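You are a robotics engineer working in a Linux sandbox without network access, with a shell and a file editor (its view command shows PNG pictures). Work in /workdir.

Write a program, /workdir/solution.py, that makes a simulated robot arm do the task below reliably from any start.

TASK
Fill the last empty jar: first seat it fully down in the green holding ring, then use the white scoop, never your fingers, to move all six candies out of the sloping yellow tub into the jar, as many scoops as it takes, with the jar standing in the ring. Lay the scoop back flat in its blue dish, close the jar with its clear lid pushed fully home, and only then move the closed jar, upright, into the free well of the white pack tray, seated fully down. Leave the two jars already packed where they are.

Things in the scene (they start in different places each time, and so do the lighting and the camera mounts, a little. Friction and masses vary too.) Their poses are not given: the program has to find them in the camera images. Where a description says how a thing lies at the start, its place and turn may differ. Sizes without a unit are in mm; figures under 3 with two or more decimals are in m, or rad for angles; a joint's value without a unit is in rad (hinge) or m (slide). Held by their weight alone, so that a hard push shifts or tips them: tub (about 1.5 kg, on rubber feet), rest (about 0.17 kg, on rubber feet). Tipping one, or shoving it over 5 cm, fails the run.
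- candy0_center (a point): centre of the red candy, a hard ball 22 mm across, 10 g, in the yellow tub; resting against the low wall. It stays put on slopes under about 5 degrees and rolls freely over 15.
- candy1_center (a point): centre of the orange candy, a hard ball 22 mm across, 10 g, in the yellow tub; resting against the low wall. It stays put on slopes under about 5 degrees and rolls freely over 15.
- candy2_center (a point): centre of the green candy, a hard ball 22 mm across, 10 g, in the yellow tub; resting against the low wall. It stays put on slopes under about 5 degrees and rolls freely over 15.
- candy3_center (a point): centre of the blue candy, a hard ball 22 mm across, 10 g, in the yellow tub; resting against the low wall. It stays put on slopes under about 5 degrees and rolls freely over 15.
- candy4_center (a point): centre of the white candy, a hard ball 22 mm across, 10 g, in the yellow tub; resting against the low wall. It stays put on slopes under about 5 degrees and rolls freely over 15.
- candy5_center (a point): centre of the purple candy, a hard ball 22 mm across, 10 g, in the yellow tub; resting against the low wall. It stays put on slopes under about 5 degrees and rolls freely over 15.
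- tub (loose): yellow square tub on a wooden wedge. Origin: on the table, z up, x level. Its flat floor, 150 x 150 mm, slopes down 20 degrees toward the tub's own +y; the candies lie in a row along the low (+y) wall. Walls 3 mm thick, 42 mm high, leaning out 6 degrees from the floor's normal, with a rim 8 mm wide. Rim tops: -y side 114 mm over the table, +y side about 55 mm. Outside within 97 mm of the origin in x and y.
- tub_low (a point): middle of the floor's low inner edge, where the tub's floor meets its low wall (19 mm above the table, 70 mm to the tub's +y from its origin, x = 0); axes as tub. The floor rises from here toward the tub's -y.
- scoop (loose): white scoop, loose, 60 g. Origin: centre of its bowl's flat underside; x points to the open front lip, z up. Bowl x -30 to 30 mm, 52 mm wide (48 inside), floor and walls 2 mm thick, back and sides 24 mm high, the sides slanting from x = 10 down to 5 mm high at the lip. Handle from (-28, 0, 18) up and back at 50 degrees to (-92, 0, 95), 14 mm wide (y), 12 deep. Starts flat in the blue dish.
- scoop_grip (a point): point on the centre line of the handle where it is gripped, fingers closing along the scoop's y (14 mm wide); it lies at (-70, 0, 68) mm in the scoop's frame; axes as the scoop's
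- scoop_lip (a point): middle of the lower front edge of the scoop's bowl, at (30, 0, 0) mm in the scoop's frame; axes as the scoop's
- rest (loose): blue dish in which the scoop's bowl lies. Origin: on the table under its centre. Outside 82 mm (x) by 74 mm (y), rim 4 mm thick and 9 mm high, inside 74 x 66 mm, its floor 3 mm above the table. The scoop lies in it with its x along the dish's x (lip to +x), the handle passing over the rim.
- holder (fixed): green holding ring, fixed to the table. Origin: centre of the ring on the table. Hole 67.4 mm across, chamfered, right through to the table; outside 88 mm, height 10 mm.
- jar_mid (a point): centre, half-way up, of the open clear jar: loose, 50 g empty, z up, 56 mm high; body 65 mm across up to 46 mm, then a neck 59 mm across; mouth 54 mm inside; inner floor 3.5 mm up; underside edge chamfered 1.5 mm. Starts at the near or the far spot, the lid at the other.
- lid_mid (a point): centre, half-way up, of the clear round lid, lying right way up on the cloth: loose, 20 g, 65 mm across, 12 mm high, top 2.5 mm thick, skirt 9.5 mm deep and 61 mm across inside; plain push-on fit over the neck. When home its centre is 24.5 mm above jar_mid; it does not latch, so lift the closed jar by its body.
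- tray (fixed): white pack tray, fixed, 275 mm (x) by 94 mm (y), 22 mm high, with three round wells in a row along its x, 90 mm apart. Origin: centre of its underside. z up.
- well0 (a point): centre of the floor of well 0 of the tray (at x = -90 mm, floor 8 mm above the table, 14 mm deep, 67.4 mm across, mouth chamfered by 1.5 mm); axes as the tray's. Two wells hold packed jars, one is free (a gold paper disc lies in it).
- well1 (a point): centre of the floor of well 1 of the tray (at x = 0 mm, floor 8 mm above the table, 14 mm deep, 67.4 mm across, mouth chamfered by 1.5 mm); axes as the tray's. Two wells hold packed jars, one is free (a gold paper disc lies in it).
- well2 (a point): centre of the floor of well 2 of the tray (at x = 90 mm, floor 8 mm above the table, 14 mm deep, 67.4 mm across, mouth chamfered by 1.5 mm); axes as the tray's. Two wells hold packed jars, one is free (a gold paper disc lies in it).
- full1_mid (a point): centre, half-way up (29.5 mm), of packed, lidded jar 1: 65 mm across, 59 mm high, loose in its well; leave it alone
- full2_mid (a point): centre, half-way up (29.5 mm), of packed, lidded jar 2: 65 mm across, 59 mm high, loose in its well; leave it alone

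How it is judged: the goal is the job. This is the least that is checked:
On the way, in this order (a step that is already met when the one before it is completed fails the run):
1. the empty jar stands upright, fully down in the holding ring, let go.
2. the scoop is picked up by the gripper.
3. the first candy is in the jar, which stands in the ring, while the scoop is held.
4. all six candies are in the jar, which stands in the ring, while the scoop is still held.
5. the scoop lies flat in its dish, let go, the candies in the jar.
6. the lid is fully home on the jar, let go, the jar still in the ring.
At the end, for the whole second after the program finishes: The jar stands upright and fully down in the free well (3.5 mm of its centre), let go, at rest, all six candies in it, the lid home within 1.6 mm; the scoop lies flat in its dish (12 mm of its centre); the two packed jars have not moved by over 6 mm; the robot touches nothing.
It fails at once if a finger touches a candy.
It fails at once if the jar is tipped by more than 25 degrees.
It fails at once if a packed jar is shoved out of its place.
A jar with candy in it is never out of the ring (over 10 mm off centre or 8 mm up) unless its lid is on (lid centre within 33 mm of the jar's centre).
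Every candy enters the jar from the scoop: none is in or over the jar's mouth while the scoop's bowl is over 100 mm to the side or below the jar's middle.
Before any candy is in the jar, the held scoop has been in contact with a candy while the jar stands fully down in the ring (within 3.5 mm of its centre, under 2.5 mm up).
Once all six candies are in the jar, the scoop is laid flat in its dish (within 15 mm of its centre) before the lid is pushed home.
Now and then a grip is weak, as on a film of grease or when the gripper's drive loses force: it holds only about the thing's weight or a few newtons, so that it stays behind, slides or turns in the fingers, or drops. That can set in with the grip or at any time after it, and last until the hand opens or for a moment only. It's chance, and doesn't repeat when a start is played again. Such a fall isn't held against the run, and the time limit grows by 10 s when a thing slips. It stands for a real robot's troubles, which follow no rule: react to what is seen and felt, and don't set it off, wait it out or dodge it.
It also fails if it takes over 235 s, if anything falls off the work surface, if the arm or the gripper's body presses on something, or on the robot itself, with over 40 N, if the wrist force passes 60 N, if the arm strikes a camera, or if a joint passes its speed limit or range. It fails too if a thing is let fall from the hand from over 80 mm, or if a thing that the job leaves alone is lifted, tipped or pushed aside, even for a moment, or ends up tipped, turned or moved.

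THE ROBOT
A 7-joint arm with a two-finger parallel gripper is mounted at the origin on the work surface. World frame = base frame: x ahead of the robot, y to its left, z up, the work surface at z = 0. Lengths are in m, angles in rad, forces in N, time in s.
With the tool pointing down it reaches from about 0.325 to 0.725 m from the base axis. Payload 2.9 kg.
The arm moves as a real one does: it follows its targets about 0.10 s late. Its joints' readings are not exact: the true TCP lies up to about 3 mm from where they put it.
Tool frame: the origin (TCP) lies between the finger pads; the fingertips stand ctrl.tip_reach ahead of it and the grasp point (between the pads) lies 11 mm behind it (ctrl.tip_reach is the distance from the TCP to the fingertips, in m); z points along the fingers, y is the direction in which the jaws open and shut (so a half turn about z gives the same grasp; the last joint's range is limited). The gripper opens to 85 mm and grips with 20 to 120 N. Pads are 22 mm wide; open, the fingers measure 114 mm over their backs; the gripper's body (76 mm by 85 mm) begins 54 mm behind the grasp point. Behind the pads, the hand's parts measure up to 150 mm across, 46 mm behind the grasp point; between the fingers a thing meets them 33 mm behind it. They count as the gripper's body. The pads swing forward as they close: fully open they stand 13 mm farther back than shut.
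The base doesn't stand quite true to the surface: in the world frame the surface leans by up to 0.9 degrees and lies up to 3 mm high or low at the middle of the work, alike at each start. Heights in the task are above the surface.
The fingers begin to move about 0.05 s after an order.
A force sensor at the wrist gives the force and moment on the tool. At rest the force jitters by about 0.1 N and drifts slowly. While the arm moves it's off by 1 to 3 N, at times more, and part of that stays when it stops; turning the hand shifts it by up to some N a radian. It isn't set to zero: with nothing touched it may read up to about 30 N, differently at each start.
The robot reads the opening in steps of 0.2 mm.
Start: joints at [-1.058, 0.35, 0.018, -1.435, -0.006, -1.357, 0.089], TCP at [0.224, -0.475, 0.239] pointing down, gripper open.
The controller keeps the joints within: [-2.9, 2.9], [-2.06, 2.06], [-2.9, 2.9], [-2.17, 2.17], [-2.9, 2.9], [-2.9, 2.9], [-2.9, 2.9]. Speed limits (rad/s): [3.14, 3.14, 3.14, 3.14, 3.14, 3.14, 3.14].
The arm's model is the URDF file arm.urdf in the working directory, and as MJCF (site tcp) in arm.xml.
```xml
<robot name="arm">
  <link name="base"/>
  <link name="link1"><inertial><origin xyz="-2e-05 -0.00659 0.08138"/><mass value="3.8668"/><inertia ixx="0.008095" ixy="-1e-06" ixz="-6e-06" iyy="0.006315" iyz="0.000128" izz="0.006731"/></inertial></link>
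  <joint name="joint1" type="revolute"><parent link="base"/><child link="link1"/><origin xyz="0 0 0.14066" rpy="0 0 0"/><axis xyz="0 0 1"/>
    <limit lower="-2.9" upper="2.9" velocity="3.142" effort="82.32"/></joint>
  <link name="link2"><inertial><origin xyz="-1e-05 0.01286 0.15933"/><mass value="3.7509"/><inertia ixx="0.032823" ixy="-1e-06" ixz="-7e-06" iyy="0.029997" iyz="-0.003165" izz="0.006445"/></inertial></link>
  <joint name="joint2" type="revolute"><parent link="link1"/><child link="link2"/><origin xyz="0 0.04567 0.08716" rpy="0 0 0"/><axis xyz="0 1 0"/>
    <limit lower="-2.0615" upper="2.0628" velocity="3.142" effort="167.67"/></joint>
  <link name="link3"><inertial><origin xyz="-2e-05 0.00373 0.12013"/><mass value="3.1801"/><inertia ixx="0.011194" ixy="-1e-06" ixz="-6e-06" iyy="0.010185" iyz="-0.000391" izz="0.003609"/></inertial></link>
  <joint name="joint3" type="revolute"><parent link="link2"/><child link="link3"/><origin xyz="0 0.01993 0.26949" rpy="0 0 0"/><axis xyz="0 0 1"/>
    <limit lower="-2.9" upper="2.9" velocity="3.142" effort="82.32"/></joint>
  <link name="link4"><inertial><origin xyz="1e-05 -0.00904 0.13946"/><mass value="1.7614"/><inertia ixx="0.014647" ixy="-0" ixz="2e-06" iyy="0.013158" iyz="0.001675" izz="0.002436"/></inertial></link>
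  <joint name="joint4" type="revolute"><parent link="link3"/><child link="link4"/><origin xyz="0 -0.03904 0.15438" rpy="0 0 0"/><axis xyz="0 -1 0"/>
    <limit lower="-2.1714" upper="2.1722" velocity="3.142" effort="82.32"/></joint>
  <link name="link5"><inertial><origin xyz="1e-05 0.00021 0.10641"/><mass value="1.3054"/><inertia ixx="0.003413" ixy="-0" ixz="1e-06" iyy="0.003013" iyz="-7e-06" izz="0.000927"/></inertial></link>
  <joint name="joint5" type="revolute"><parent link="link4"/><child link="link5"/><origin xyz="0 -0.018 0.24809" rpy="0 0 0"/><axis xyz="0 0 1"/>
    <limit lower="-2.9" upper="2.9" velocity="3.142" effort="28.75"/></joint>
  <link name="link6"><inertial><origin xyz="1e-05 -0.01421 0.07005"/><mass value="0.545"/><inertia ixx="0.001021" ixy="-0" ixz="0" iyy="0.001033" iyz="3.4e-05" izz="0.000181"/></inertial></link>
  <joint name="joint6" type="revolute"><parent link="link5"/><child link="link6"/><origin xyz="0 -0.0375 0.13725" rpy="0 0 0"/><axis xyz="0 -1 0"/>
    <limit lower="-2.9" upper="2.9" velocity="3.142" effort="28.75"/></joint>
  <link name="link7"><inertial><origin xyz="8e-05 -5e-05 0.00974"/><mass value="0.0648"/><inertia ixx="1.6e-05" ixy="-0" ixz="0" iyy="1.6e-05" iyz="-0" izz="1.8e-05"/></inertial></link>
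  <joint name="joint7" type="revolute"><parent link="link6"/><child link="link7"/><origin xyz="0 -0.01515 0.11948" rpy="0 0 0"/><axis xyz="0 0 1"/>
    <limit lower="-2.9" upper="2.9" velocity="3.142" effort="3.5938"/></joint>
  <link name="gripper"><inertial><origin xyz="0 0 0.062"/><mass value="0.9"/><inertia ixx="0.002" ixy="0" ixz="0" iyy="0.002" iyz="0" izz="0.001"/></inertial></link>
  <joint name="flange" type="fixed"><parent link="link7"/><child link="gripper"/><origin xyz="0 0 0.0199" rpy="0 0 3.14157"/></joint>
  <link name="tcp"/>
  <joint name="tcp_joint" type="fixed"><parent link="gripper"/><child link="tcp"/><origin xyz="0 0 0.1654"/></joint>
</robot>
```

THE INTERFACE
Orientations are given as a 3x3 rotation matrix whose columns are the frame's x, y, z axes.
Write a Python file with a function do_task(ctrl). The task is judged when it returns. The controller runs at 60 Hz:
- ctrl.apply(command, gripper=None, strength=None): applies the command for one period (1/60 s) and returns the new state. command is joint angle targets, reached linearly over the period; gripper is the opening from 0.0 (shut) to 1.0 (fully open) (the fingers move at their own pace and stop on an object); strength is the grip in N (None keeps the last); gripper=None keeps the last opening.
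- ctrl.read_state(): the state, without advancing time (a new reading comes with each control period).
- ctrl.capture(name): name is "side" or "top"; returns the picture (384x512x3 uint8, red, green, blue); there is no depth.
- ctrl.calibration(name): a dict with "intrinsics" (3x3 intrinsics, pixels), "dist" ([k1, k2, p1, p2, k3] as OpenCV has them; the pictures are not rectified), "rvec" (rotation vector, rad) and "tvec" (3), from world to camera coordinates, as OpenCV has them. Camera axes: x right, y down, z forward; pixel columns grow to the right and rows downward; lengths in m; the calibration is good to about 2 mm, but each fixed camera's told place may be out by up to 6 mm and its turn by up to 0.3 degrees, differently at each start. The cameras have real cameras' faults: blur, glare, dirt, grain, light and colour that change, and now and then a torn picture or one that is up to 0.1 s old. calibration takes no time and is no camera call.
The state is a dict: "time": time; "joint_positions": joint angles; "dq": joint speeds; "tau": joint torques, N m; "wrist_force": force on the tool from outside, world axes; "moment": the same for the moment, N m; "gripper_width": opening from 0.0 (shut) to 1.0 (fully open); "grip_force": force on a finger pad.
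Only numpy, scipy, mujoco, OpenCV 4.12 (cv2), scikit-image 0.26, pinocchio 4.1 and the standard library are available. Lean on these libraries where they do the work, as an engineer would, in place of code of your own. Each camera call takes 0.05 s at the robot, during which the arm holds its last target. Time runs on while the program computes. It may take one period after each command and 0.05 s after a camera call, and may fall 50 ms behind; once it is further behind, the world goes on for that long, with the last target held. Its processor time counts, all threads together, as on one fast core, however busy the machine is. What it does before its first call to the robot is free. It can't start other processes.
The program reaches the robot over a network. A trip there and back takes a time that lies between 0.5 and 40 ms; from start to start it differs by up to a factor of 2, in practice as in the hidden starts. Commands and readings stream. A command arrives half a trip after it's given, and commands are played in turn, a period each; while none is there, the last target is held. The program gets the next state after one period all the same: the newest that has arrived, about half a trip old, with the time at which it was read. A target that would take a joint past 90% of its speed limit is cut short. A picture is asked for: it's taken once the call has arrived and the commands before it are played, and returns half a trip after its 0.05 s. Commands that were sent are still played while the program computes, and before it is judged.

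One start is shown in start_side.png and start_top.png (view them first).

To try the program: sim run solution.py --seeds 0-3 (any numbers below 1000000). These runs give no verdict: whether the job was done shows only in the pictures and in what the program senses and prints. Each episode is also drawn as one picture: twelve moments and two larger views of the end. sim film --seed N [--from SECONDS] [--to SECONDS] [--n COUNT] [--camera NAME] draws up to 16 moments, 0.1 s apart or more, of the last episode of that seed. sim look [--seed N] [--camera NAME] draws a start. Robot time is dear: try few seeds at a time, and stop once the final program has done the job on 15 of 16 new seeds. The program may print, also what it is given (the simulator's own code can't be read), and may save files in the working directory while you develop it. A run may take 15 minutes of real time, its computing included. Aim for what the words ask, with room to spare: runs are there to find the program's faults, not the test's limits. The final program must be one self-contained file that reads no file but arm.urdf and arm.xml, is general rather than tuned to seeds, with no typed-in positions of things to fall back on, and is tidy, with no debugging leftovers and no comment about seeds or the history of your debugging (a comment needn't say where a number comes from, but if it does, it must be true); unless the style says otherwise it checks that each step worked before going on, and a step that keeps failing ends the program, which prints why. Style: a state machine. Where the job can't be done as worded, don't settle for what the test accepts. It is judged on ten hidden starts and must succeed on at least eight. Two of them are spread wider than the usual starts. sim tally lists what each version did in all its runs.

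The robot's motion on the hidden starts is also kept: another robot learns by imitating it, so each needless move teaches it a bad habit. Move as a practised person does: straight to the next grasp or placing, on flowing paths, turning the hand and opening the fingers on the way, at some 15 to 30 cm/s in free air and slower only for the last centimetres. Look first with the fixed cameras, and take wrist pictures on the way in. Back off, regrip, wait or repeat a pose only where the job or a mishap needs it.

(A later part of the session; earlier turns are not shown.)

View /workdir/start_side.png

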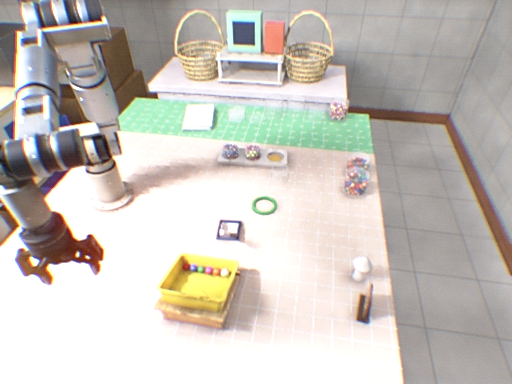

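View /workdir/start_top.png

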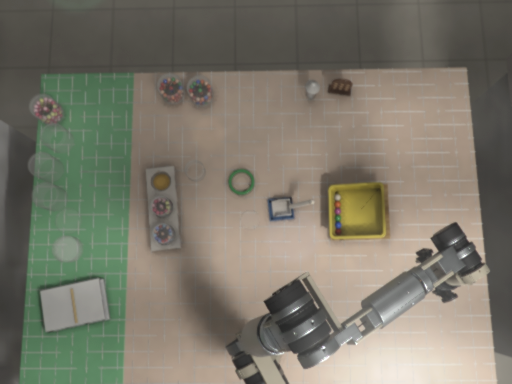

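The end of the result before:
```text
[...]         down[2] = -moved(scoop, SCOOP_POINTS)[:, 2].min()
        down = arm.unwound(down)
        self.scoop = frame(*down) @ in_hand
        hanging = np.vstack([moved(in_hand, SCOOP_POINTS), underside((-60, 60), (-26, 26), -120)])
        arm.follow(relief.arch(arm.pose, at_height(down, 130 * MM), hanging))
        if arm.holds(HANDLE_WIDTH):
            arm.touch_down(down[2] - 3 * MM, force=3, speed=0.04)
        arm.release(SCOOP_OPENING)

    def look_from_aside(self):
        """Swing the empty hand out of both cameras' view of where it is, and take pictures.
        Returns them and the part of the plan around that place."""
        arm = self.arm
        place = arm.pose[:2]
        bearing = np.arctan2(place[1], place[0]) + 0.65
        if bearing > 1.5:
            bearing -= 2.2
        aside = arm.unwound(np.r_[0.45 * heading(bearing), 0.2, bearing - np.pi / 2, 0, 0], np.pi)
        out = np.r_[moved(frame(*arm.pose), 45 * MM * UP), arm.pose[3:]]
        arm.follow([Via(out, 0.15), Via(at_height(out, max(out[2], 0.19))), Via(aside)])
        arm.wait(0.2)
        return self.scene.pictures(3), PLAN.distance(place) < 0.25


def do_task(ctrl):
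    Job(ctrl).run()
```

```bash
cd /workdir && sed -n 183,372p src/b_see.py; cat src/z_dev.py; cat t13.py
```

View /workdir/pics/b.png

```text
    def slid(shift):
        matrix = np.float32([[1, 0, shift[0]], [0, 1, shift[1]]])
        return np.atleast_3d(cv2.warpAffine(cover, matrix, size))

    steps = np.mgrid[-reach:reach + 1, -reach:reach + 1].reshape(2, -1).T
    whole = max(steps, key=lambda step: explained(cover, corner + step))
    corner, part, weight = corner + whole, np.zeros(2), np.ones((len(rows), 1))
    seen = window(image, corner, size)[near]
    for _ in range(6):
        A = regressors(slid(part), corner)
        colour = colours(A, seen, weight)
        error = seen - A @ colour
        squared = np.sum(error ** 2, axis=1, keepdims=True)
        weight = 1 / (1 + squared / (4 * squared.mean() + 1e-9))
        slopes = [(regressors(slid(part + d / 2), corner) - regressors(slid(part - d / 2), corner)) @ colour
                  for d in np.eye(2)]
        J = np.stack([((s - A @ colours(A, s, weight)) * weight ** 0.5).ravel() for s in slopes], 1)
        part = np.clip(part + np.linalg.lstsq(J, (error * weight ** 0.5).ravel(), rcond=None)[0], -1.5, 1.5)
    return whole + part, explained(slid(part), corner)


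def best_yaw(camera, image, shape, xy, yaw):
    """Refine a rough yaw by fitting parabolas to how well the shape fits."""
    for step in (4 * DEG, 2 * DEG):
        low, mid, high = (align(camera, image, placed(frame(*xy, 0, yaw + d), shape), reach=1)[1]
                          for d in (-step, 0, step))
        yaw += step * np.clip((high - low) / max(2 * (2 * mid - low - high), 1e-6), -1.5, 1.5)
    return yaw


def trace_tub(camera, image, xy, yaw):
    """Pull the tub's outline onto the edge of the yellow. Returns its place and yaw."""
    colour = cv2.GaussianBlur(tub_colour(image), (0, 0), 0.6)
    pose = np.r_[xy, yaw, 0]        # the last entry is by how many pixels the yellow spills over
    for reach in (6, 4, 3, 2):
        corners = camera.project(moved(frame(*pose[:2], 0, pose[2]), TUB))
        hull = cv2.convexHull(corners.astype(np.float32), returnPoints=False)[:, 0]
        points, normals = [], []
        for a, b in zip(hull, np.roll(hull, -1)):
            du, dv = corners[b] - corners[a]
            length = np.hypot(du, dv)
            for along in np.arange(0.5, length, 1.5):
                points.append(TUB[a] + (TUB[b] - TUB[a]) * along / length)
                normals.append((dv / length, -du / length))
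        normals, offsets = np.array(normals), np.arange(-reach, reach, 0.1)

        def outline(p):
            return camera.project(moved(frame(*p[:2], 0, p[2]), points)) + p[3] * normals

        across = outline(pose)[:, None] + offsets[:, None] * normals[:, None]
        inner, outer = (cv2.remap(colour, np.float32(across + d * normals[:, None]), None, cv2.INTER_CUBIC)
                        for d in (-1, 1))
        edge = across[np.arange(len(across)), np.argmax(inner - outer, axis=1)]
        pose = least_squares(lambda p: np.sum((outline(p) - edge) * normals, axis=1), pose,
                             loss="soft_l1", f_scale=0.2, x_scale="jac", max_nfev=12).x
    return pose[:2], pose[2]


def square_mask(xy, yaw, half_x, half_y):
    offset = PLAN.xy - xy
    return (np.abs(offset @ heading(yaw)) < half_x) & (np.abs(offset @ heading(yaw + np.pi / 2)) < half_y)


def spot_tub(camera, image):
    """Rough place and yaw of the tub. Its low side is the one where the candies lie."""
    colour = np.clip(camera.rectify(tub_colour(image), PLAN, frame(z=85 * MM)), 0, 0.6)
    middle, score = PLAN.peak(PLAN.band_mean(colour, 0, 90 * MM))
    if score < 0.15:
        raise Trouble("the tub is not to be seen")
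    labels, _ = ndimage.label((colour > 0.7 * score) & (PLAN.distance(middle) < 0.15))
    region = labels == 1 + np.argmax(np.bincount(labels.ravel())[1:])
    centre, _, angle = cv2.minAreaRect(PLAN.xy[region].astype(np.float32))
    plan = camera.rectify(image, PLAN, frame(z=85 * MM))
    inside = square_mask(centre, angle * DEG, 70 * MM, 70 * MM)
    hue = plan / (plan.sum(2, keepdims=True) + 0.1)
    spots = cv2.GaussianBlur(hue, (0, 0), 2) - cv2.GaussianBlur(hue, (0, 0), 6)
    oddness = np.linalg.norm(spots[inside], axis=1)
    low_side = PLAN.xy[inside][oddness > np.percentile(oddness, 93)].mean(0) - centre
    downhill = max(angle * DEG + np.arange(4) * np.pi / 2, key=lambda a: low_side @ heading(a))
    return centre - 12 * MM * heading(downhill), wrapped(downhill - np.pi / 2)


def spot_ring(camera, image, free):
    green = np.clip(camera.rectify(greenness(image), PLAN, frame(z=8 * MM)), -0.1, 0.3)
    beside = np.maximum(PLAN.band_mean(green, 0, 28 * MM), PLAN.band_mean(green, 50 * MM, 58 * MM))
    xy, score = PLAN.peak((PLAN.band_mean(green, 35 * MM, 43 * MM) - beside) * free)
    if score < 0.06:
        raise Trouble("the ring is not to be seen")
    return xy


def spot_dish(camera, image, free):
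    """Rough place and yaw of the dish: a dark frame around the pale bowl, broken by the handle."""
    plan = camera.rectify(brightness(image), PLAN, frame(z=8 * MM))
    dark = 1 - plan / (cv2.morphologyEx(plan, cv2.MORPH_CLOSE, np.ones((11, 11))) + 0.01)
    dark = np.clip(dark, 0, 0.5)
    cells = np.moveaxis(np.mgrid[-24:25, -24:25], 0, -1) * PLAN.step
    found = []
    for yaw in np.arange(0, 90, 7.5) * DEG:
        size = np.maximum(np.abs(cells @ heading(yaw)), np.abs(cells @ heading(yaw + np.pi / 2)))
        rim, bowl = (size > 30 * MM) & (size < 38 * MM), size < 22 * MM
        score = cv2.filter2D(dark, -1, rim / rim.sum() - bowl / bowl.sum())
        found.append((*PLAN.peak(score * free), yaw))
    xy, score, yaw = max(found, key=lambda f: f[1])
    if score < 0.1:
        raise Trouble("the dish is not to be seen")
    level, tint = brightness(image), faint_detail(image, (-1, 0.5, 0.5))

    def handle_evidence(turn):
        pixels = camera.project(moved(frame(*xy, DISH_FLOOR, turn), np.mean(HANDLE_SLICES, axis=1)))
        over_rim, over_cloth = (ndimage.map_coordinates(channel, part.T[::-1], order=1)
                                for channel, part in ((level, pixels[1:3]), (tint, pixels[4:11])))
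        return over_rim.min() + 3 * np.median(over_cloth)

    return xy, wrapped(max(yaw + np.arange(4) * np.pi / 2, key=handle_evidence))


def spot_tray(camera, image, free):
    """Rough place of the free well, the tray's yaw, and the tray's middle counted in wells from it."""
    plan = camera.rectify(image, PLAN, frame(z=WELL_FLOOR))
    gold = np.clip(yellowness(plan), -0.1, 0.5)
    well, score = PLAN.peak((PLAN.band_mean(gold, 0, 27 * MM) - PLAN.band_mean(gold, 36 * MM, 46 * MM)) * free)
    if score < 0.12:
        raise Trouble("the free well is not to be seen")
    level = np.log(camera.rectify(image, PLAN, frame(z=40 * MM))[..., 1] + 0.1)
    dark_disc = PLAN.band_mean(level, 36 * MM, 44 * MM) - PLAN.band_mean(level, 0, 30 * MM)

    def packed_jars(layout):
        yaw, middle = layout
        wells = np.array([middle + i for i in (-1, 0, 1) if middle + i])
        return PLAN.sample(dark_disc, well + np.outer(wells * WELL_PITCH, heading(yaw))).sum()

    layouts = [(yaw, middle) for yaw in np.arange(-90, 90, 1.5) * DEG for middle in (-1, 0, 1)]
    return (well, *max(layouts, key=packed_jars))


def circle_evidence(camera, detail, radius, height, contrast):
    """For each place, how much of a thin dark circle lies around it, and how much of a pale disc."""
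    plan = camera.rectify(cv2.GaussianBlur(detail, (0, 0), 0.7), PLAN, frame(z=height))
    dx, dy = np.gradient(plan / contrast)
    (dxx, dxy), dyy = np.gradient(dx), np.gradient(dy, axis=1)
    faint = cv2.dilate(np.hypot(dx, dy), np.ones((5, 5))) < 0.07 / contrast
    totals = np.zeros((2, *plan.shape), np.float32)
    for c, s in heading(np.arange(40) * 9 * DEG).T.tolist():
        line, edge = c * c * dxx + 2 * c * s * dxy + s * s * dyy, -c * dx - s * dy
        for total, evidence, r in zip(totals, (line, edge), (radius, radius - 3 * MM)):
            shift = np.float32([[1, 0, -s * r / PLAN.step], [0, 1, -c * r / PLAN.step]])
            total += cv2.warpAffine(np.clip(evidence, -1, 1) * faint, shift, plan.shape[::-1])
    return totals / 40


def candy_scores(image):
    """For each candy, how much each pixel looks like the middle of it."""
    def blob(channel):
        return cv2.GaussianBlur(channel, (0, 0), 1.8) - cv2.GaussianBlur(channel, (0, 0), 5)

    image = np.maximum(cv2.GaussianBlur(image, (0, 0), 0.6), 0) + 0.03
    hue, saturation, value = cv2.split(cv2.cvtColor(image, cv2.COLOR_RGB2HSV))
    vivid = np.clip((saturation - 0.15) / 0.25, 0, 1)
    likeness = [vivid * np.clip(2 - 2 * np.abs(wrapped(hue - middle, 360)) / width, 0, 1)
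                for middle, width in CANDY_HUES]
    white = np.clip((0.42 - saturation) / 0.2, 0, 1) * np.clip(blob(image[..., 2]) / value * 6, 0, 1)
    return np.dstack([blob(channel) for channel in likeness + [white]])


def polish(cost, start, steps):
    simplex = start + np.vstack([np.zeros(len(steps)), np.diag(steps)])
    return minimize(cost, start, method="Nelder-Mead", options={"initial_simplex": simplex, "maxfev": 200}).x


def scoop_evidence(image, backdrop):
    """Per pixel, from -1 to 1: whether it has the scoop's colour, a grey less red than the cloth."""
    def colour(picture):
        level = np.log(np.maximum(cv2.GaussianBlur(picture, (0, 0), 0.6), 0) + 0.1)
        return level @ np.float32([-1, 0.5, 0.5]), np.ptp(level, axis=2)

    (tint, vivid), (old_tint, old_vivid) = colour(image), colour(backdrop)
    cloth = np.float32((old_vivid < 0.25) & (old_tint < 0.06))
    tint = tint - cv2.blur(old_tint * cloth, (41, 41)) / (cv2.blur(cloth, (41, 41)) + 0.01)
    tint += np.clip(yellowness(backdrop) - 0.3, 0, 0.2)      # in the tub, any grey will do
    evidence = np.clip(np.minimum((tint - 0.045) / 0.04, (0.36 - vivid) / 0.12), -1, 1)
    evidence = np.minimum(evidence, np.clip((brightness(image) - 0.3) / 0.15, -1, 1))
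    return cv2.GaussianBlur(cv2.morphologyEx(evidence, cv2.MORPH_OPEN, np.ones((3, 3))), (0, 0), 1)


class Scene:
    """Where things are. Sightings of them and of the robot's own hand are adjusted together,
    which also takes the error out of the cameras' told poses."""

    def __init__(self, ctrl, arm):


DEBUG = True
def do_task(ctrl):
    import pickle, traceback, json
    np.set_printoptions(precision=2, suppress=True, linewidth=200)
    D = {'cal': {n: ctrl.calibration(n) for n in ('side', 'top')}, 'log': [], 'shots': []}
    key = '%d' % (abs(D['cal']['top']['tvec'][0]) * 1e9)
    cfg = json.load(open('faults.json')).get(key, {})
    faults = cfg.get('faults', [])   # [state, nth, delay, duration, spoof]
    seen = Counter(); active = []
    class P:
        tip_reach = ctrl.tip_reach
        calibration = staticmethod(ctrl.calibration); read_state = staticmethod(ctrl.read_state)
        def apply(s, q, g=None, st=None):
            t = job.arm.state['time']; spoof = None
            for a in active:
                if a[0] <= t:
                    if a[3] is None: a[3] = dict(job.arm.state); print('   INJECT', round(t, 2))
                    if t < a[1] and g == 0: g = a[3]['gripper_width'] + .07
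                    if a[2] and t < a[1] + .25: spoof = a[3]
            r = ctrl.apply(q, g, st); D['log'].append((r, job.arm.pose, job.arm.zero.copy(), q))
            if spoof: r = dict(r, grip_force=spoof['grip_force'], gripper_width=spoof['gripper_width'])
            return r
        def capture(s, n):
            im = ctrl.capture(n); D['shots'].append((n, ctrl.read_state(), im)); return im
    job = Job(P())
    def wrap(name):
        f = getattr(job, name)
        def w():
            seen[name] += 1; t = job.arm.state['time']
            if [name, seen[name]] == cfg.get('stop'): return None
            if name in cfg.get('skip', {}): return getattr(job, cfg['skip'][name])
            active.extend([t + x[2], t + x[2] + x[3], x[4], None] for x in faults if x[:2] == [name, seen[name]])
            return f()
        w.__name__ = name; setattr(job, name, w)
    for n in 'take_jar seat_jar take_scoop dig pour lay_scoop take_lid close_jar take_full_jar pack_jar'.split(): wrap(n)
    try:
        job.run()
    except Exception:
        print(traceback.format_exc()[-900:])
    finally:
        sc = job.scene
        D['scene'] = dict(xy=sc.xy, yaw=sc.yaw, tweak={n: c.tweak for n, c in sc.cameras.items()}, middle=sc.tray_middle, sightings=sc.sightings, scoop=job.scoop)
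        try:
            job.arm.firm_grip = None; job.arm.wait(.2); sc.pictures()
            if job.heights['jar'] == WELL_FLOOR:
                print('AUDIT'); job.feel_top(WELL_FLOOR + CLOSED_HEIGHT); job.look_from_aside()
        except Exception as e: print(repr(e))
        f = 'data/g_%s.pkl' % key; print(f); pickle.dump(D, open(f, 'wb'))
from t6 import *
import io,contextlib
C.read_state=lambda s:None
ims=[]
for i in range(24,72):
    d=pickle.load(open(f'data/s{i}.pkl','rb'));sc=Scene(C(d),A());so.DEBUG=True;b=io.StringIO()
    try:
        with contextlib.redirect_stdout(b): P=sc.survey();c=sc.candies_in_tub(P,range(6))
    except Trouble as e: print(i,'FAIL',e,b.getvalue());continue
    import re
    print(i,len(c),re.sub(r'array\(\[.*?\]\),|np.float32|(?<=\d\.\d\d)\d+|[()\n]','',b.getvalue()),round(np.abs(sc.adjust()).max(),1),round(sc.yaw['dish']/DEG),round(sc.yaw['tub']/DEG),round(sc.yaw['well']/DEG))
    im=(cv2.resize(P['top'][95:295,90:430],None,fx=1.4,fy=1.4)[...,::-1]*150).clip(0,255).astype(np.uint8);cam=sc.cameras['top']
    for t,p in (('jar',disc(33,0,50)),('lid',disc(33,8)),('ring',disc(46,8)),('dish',HANDLE),('tub',TUB),('well',disc(34,22)),('well',box(np.add((-138,138),90*sc.tray_middle),(-47,47),[22]))):
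        cv2.polylines(im,[cv2.convexHull(((cam.project(moved(sc.at(t),p))-[90,95]+.5)*1.4).astype(np.int32))],True,(255,0,0) if t=='lid' else (0,0,255))
    cv2.putText(im,str(i),(5,20),0,.6,(0,0,0),2);ims.append(im)
sheet(ims[:24],4);sheet(ims[24:],4,'pics/c.png')
```

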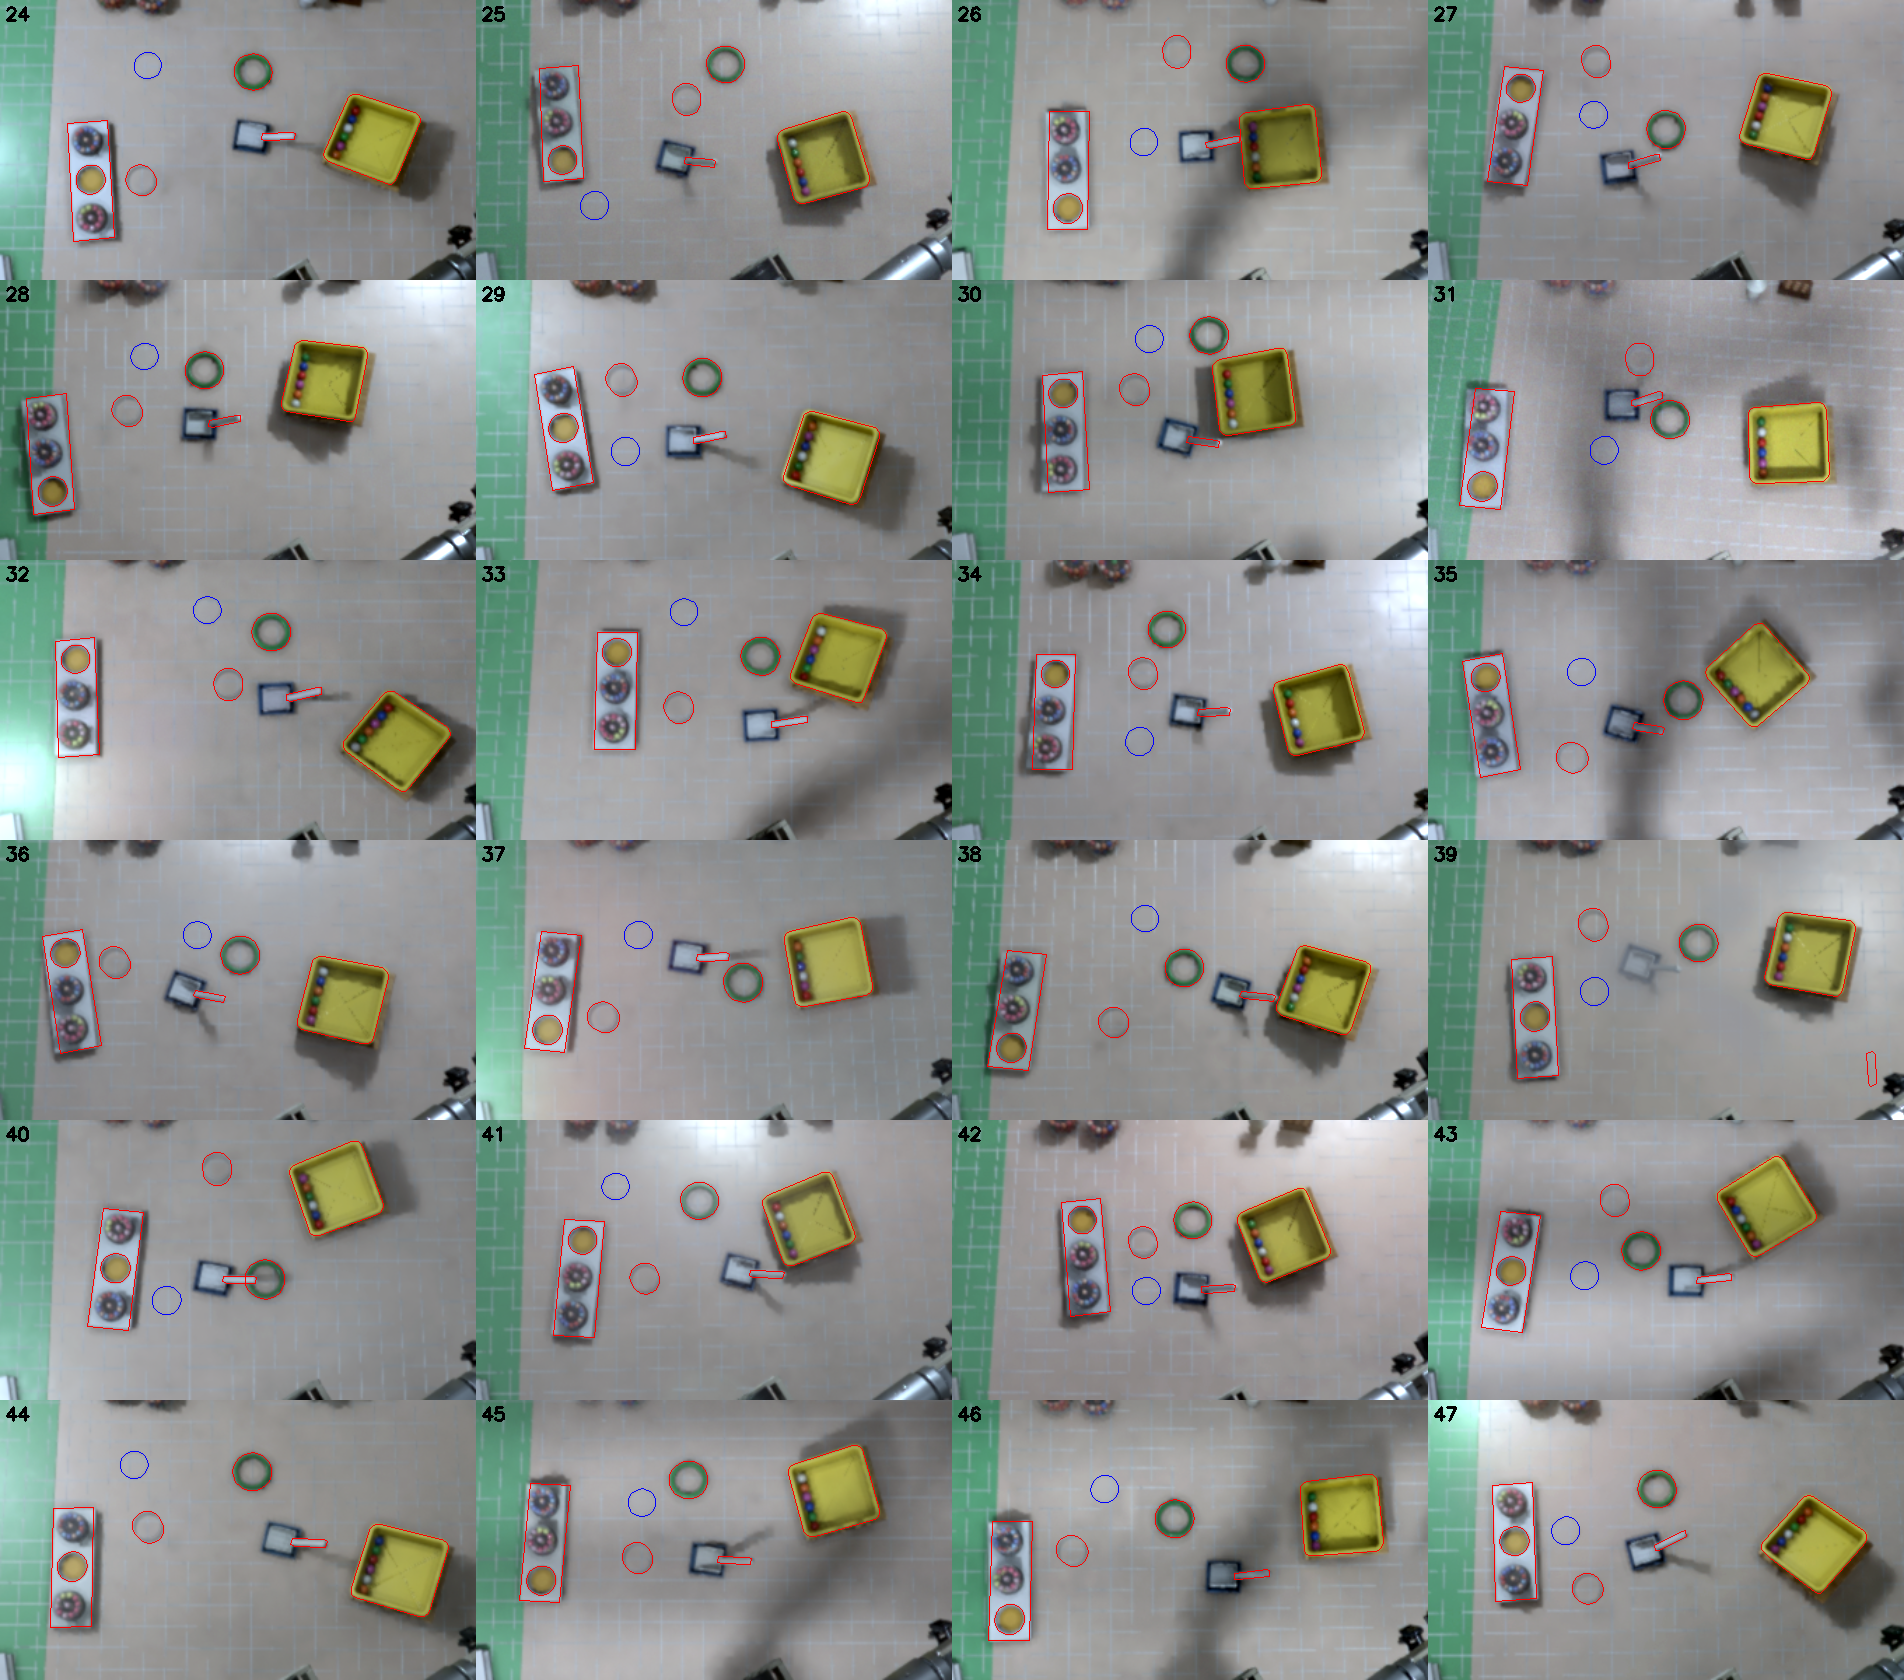

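View /workdir/pics/c.png

```bash
cd /workdir && cat t6.py t6b.py
```

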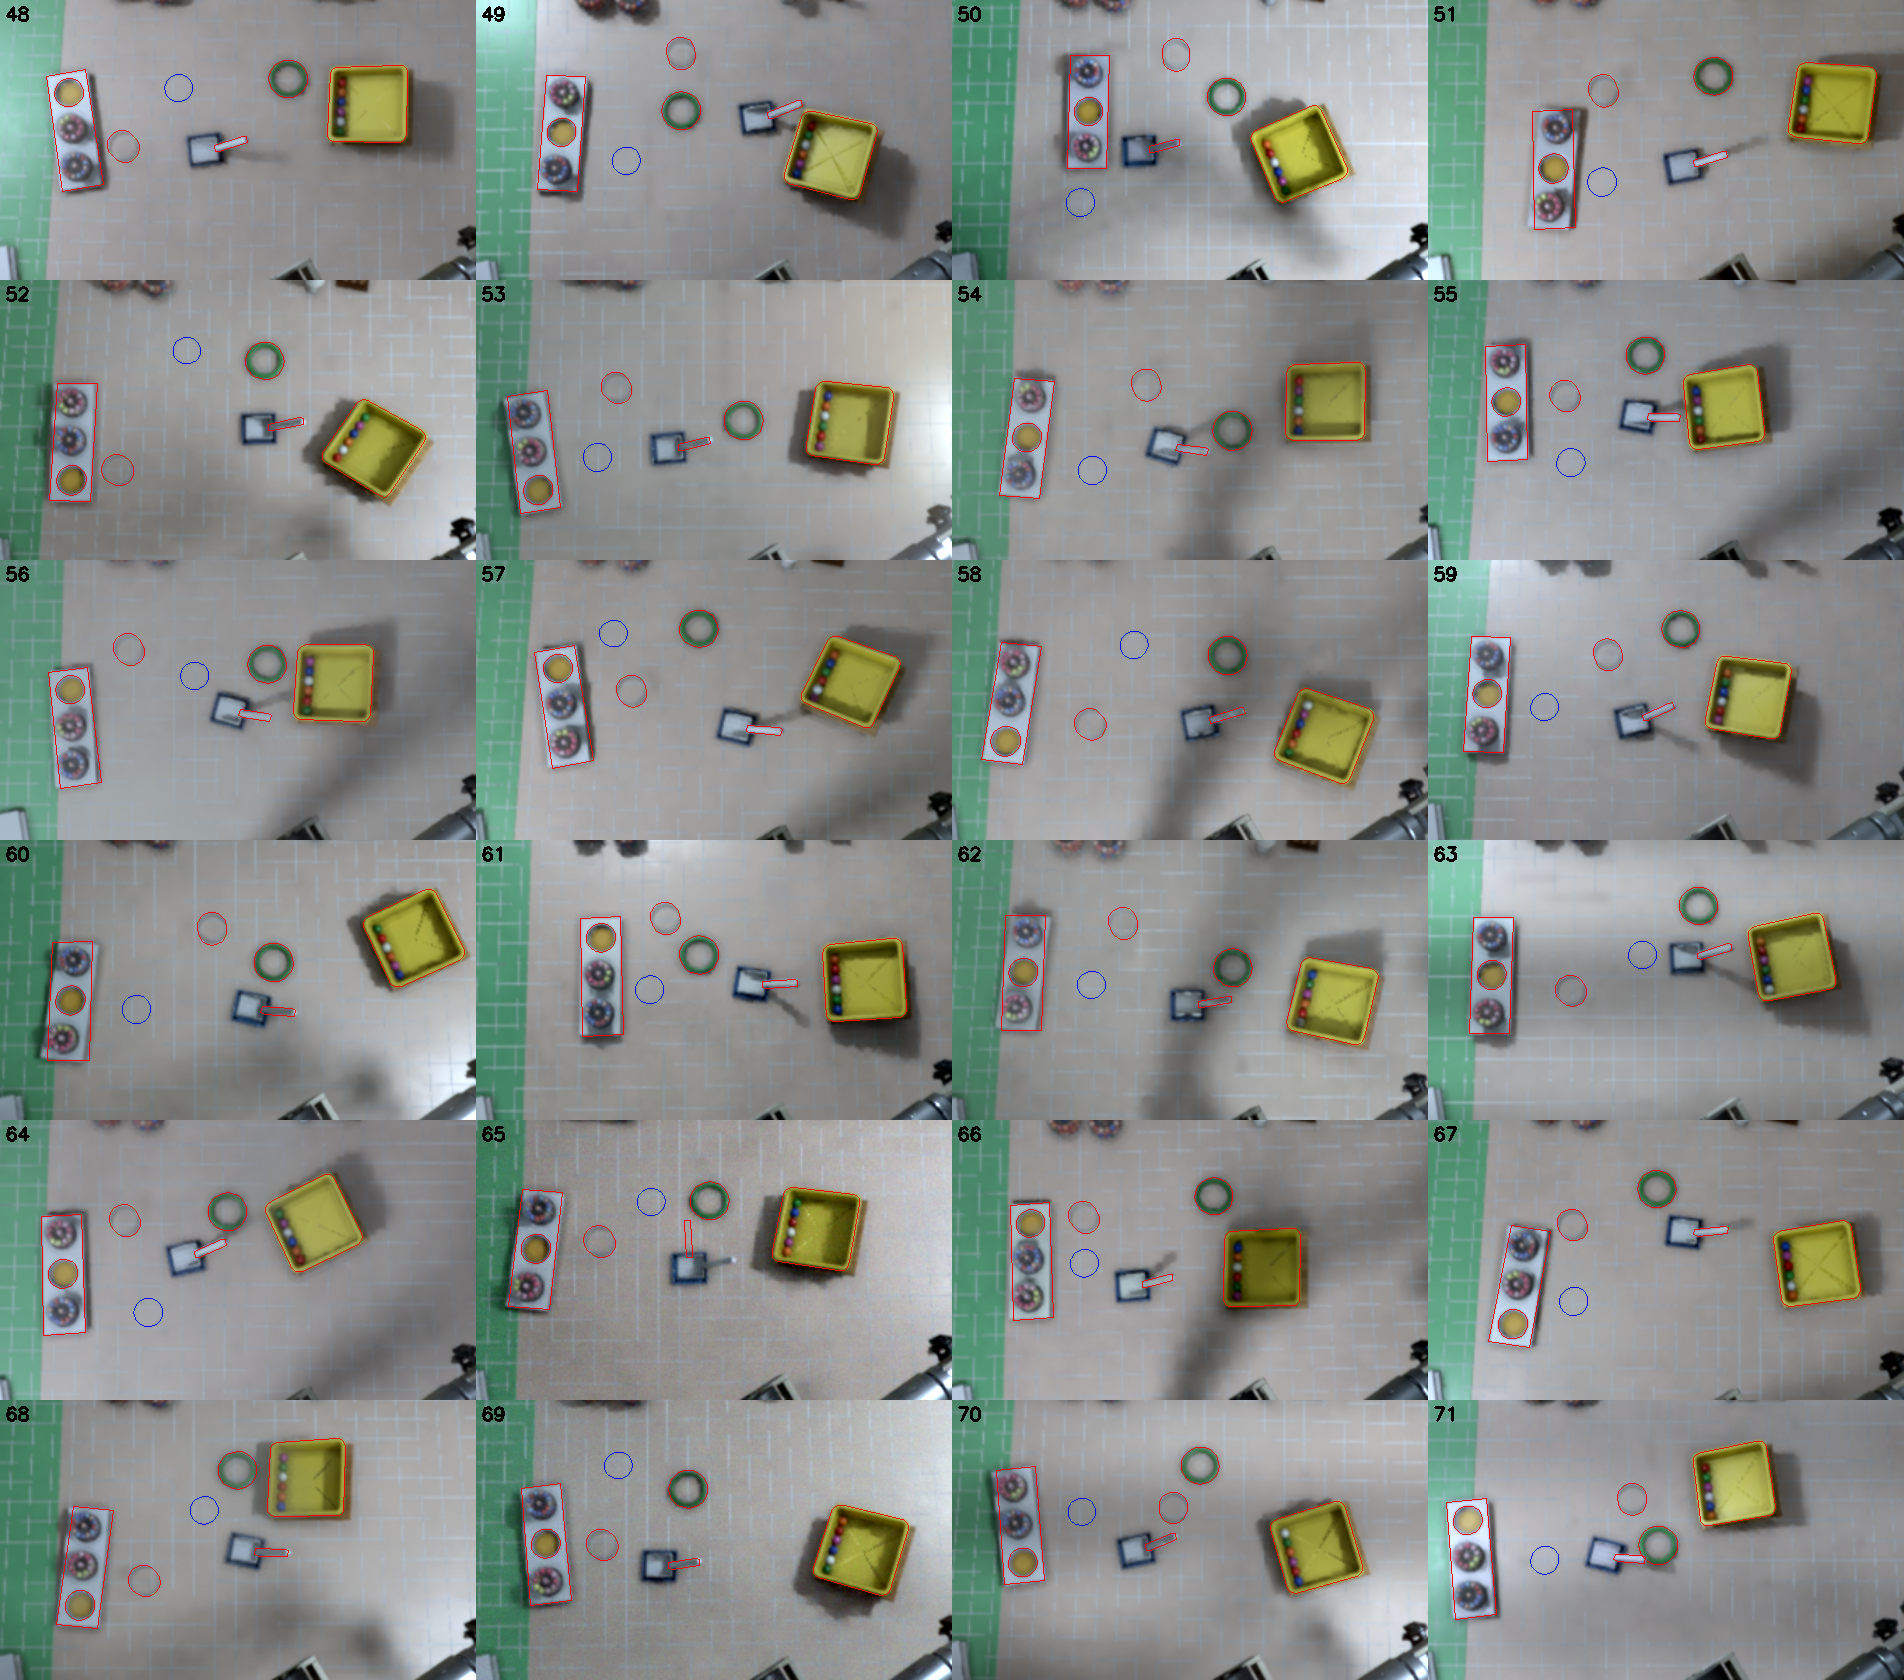

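```text
from t2 import *
import solution as so,sys
from probe import fk
np.set_printoptions(precision=2,suppress=True,linewidth=220)
class C:
    def __init__(s,d): s.d=d;s.i={'top':0,'side':0}
    def calibration(s,n): return s.d['cal'][n]
    def capture(s,n): s.i[n]+=1;return s.d[n][(s.i[n]-1)%4]
class A:
    opening=.085
    def bulk(s): return []
    def hand_frame(s):
        p,R=fk([-1.06225,.354906,.02231,-1.44142,-.000966,-1.35564,.09114]);T=np.eye(4);T[:3,:3]=R*[1,-1,-1];T[:3,3]=p;return np.linalg.inv(SURFACE)@T
if __name__=='__main__':
  ims=[]
  for i in (list(map(int,sys.argv[1:])) or range(24)):
    so.DEBUG=True
    d=pickle.load(open(f'data/s{i}.pkl','rb'));sc=Scene(C(d),A());t0=time.time();sc.survey();t1=time.time()
    e=sc.adjust();so.DEBUG=True
    print(i,round(t1-t0,2),'jar',sc.xy['jar']*1e3,'lid',sc.xy['lid']*1e3,round(sc.yaw['well']/DEG),e[24:].round(1))
    c=sc.candies_in_tub(sc.pictures());print('     ',sorted([(round(v[0]*1e3),round(v[1]*1e3)) for v in c.values()]))
    for n,cam in sc.cameras.items():
        for t,sh in (('jar',[[disc(32.5,0,46)]]),('lid',LID[:1])): ims.append(ov(cam,faint_detail(sc.first_pictures[n],JAR_MIX if (t,n)==("jar","top") else LID_MIX)*8+1,placed(sc.at(t),sh),0,130))
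  sheet(ims,12)
from t6 import *
C.read_state=lambda s:None
R={}
for i in range(24):
    d=pickle.load(open(f'data/s{i}.pkl','rb'));sc=Scene(C(d),A());sc.survey();print(i,round(sc.yaw['dish']/DEG),end='; ')
    for n,t,p,px,sg in sc.sightings:
        if t: c=sc.cameras[n];R.setdefault((n,t),[]).append((c.lift(px,p[2])-sc.xy[t])*1e3)
print()
for k,v in sorted(R.items()): print(k,np.median(v,0),np.std(v,0))
```

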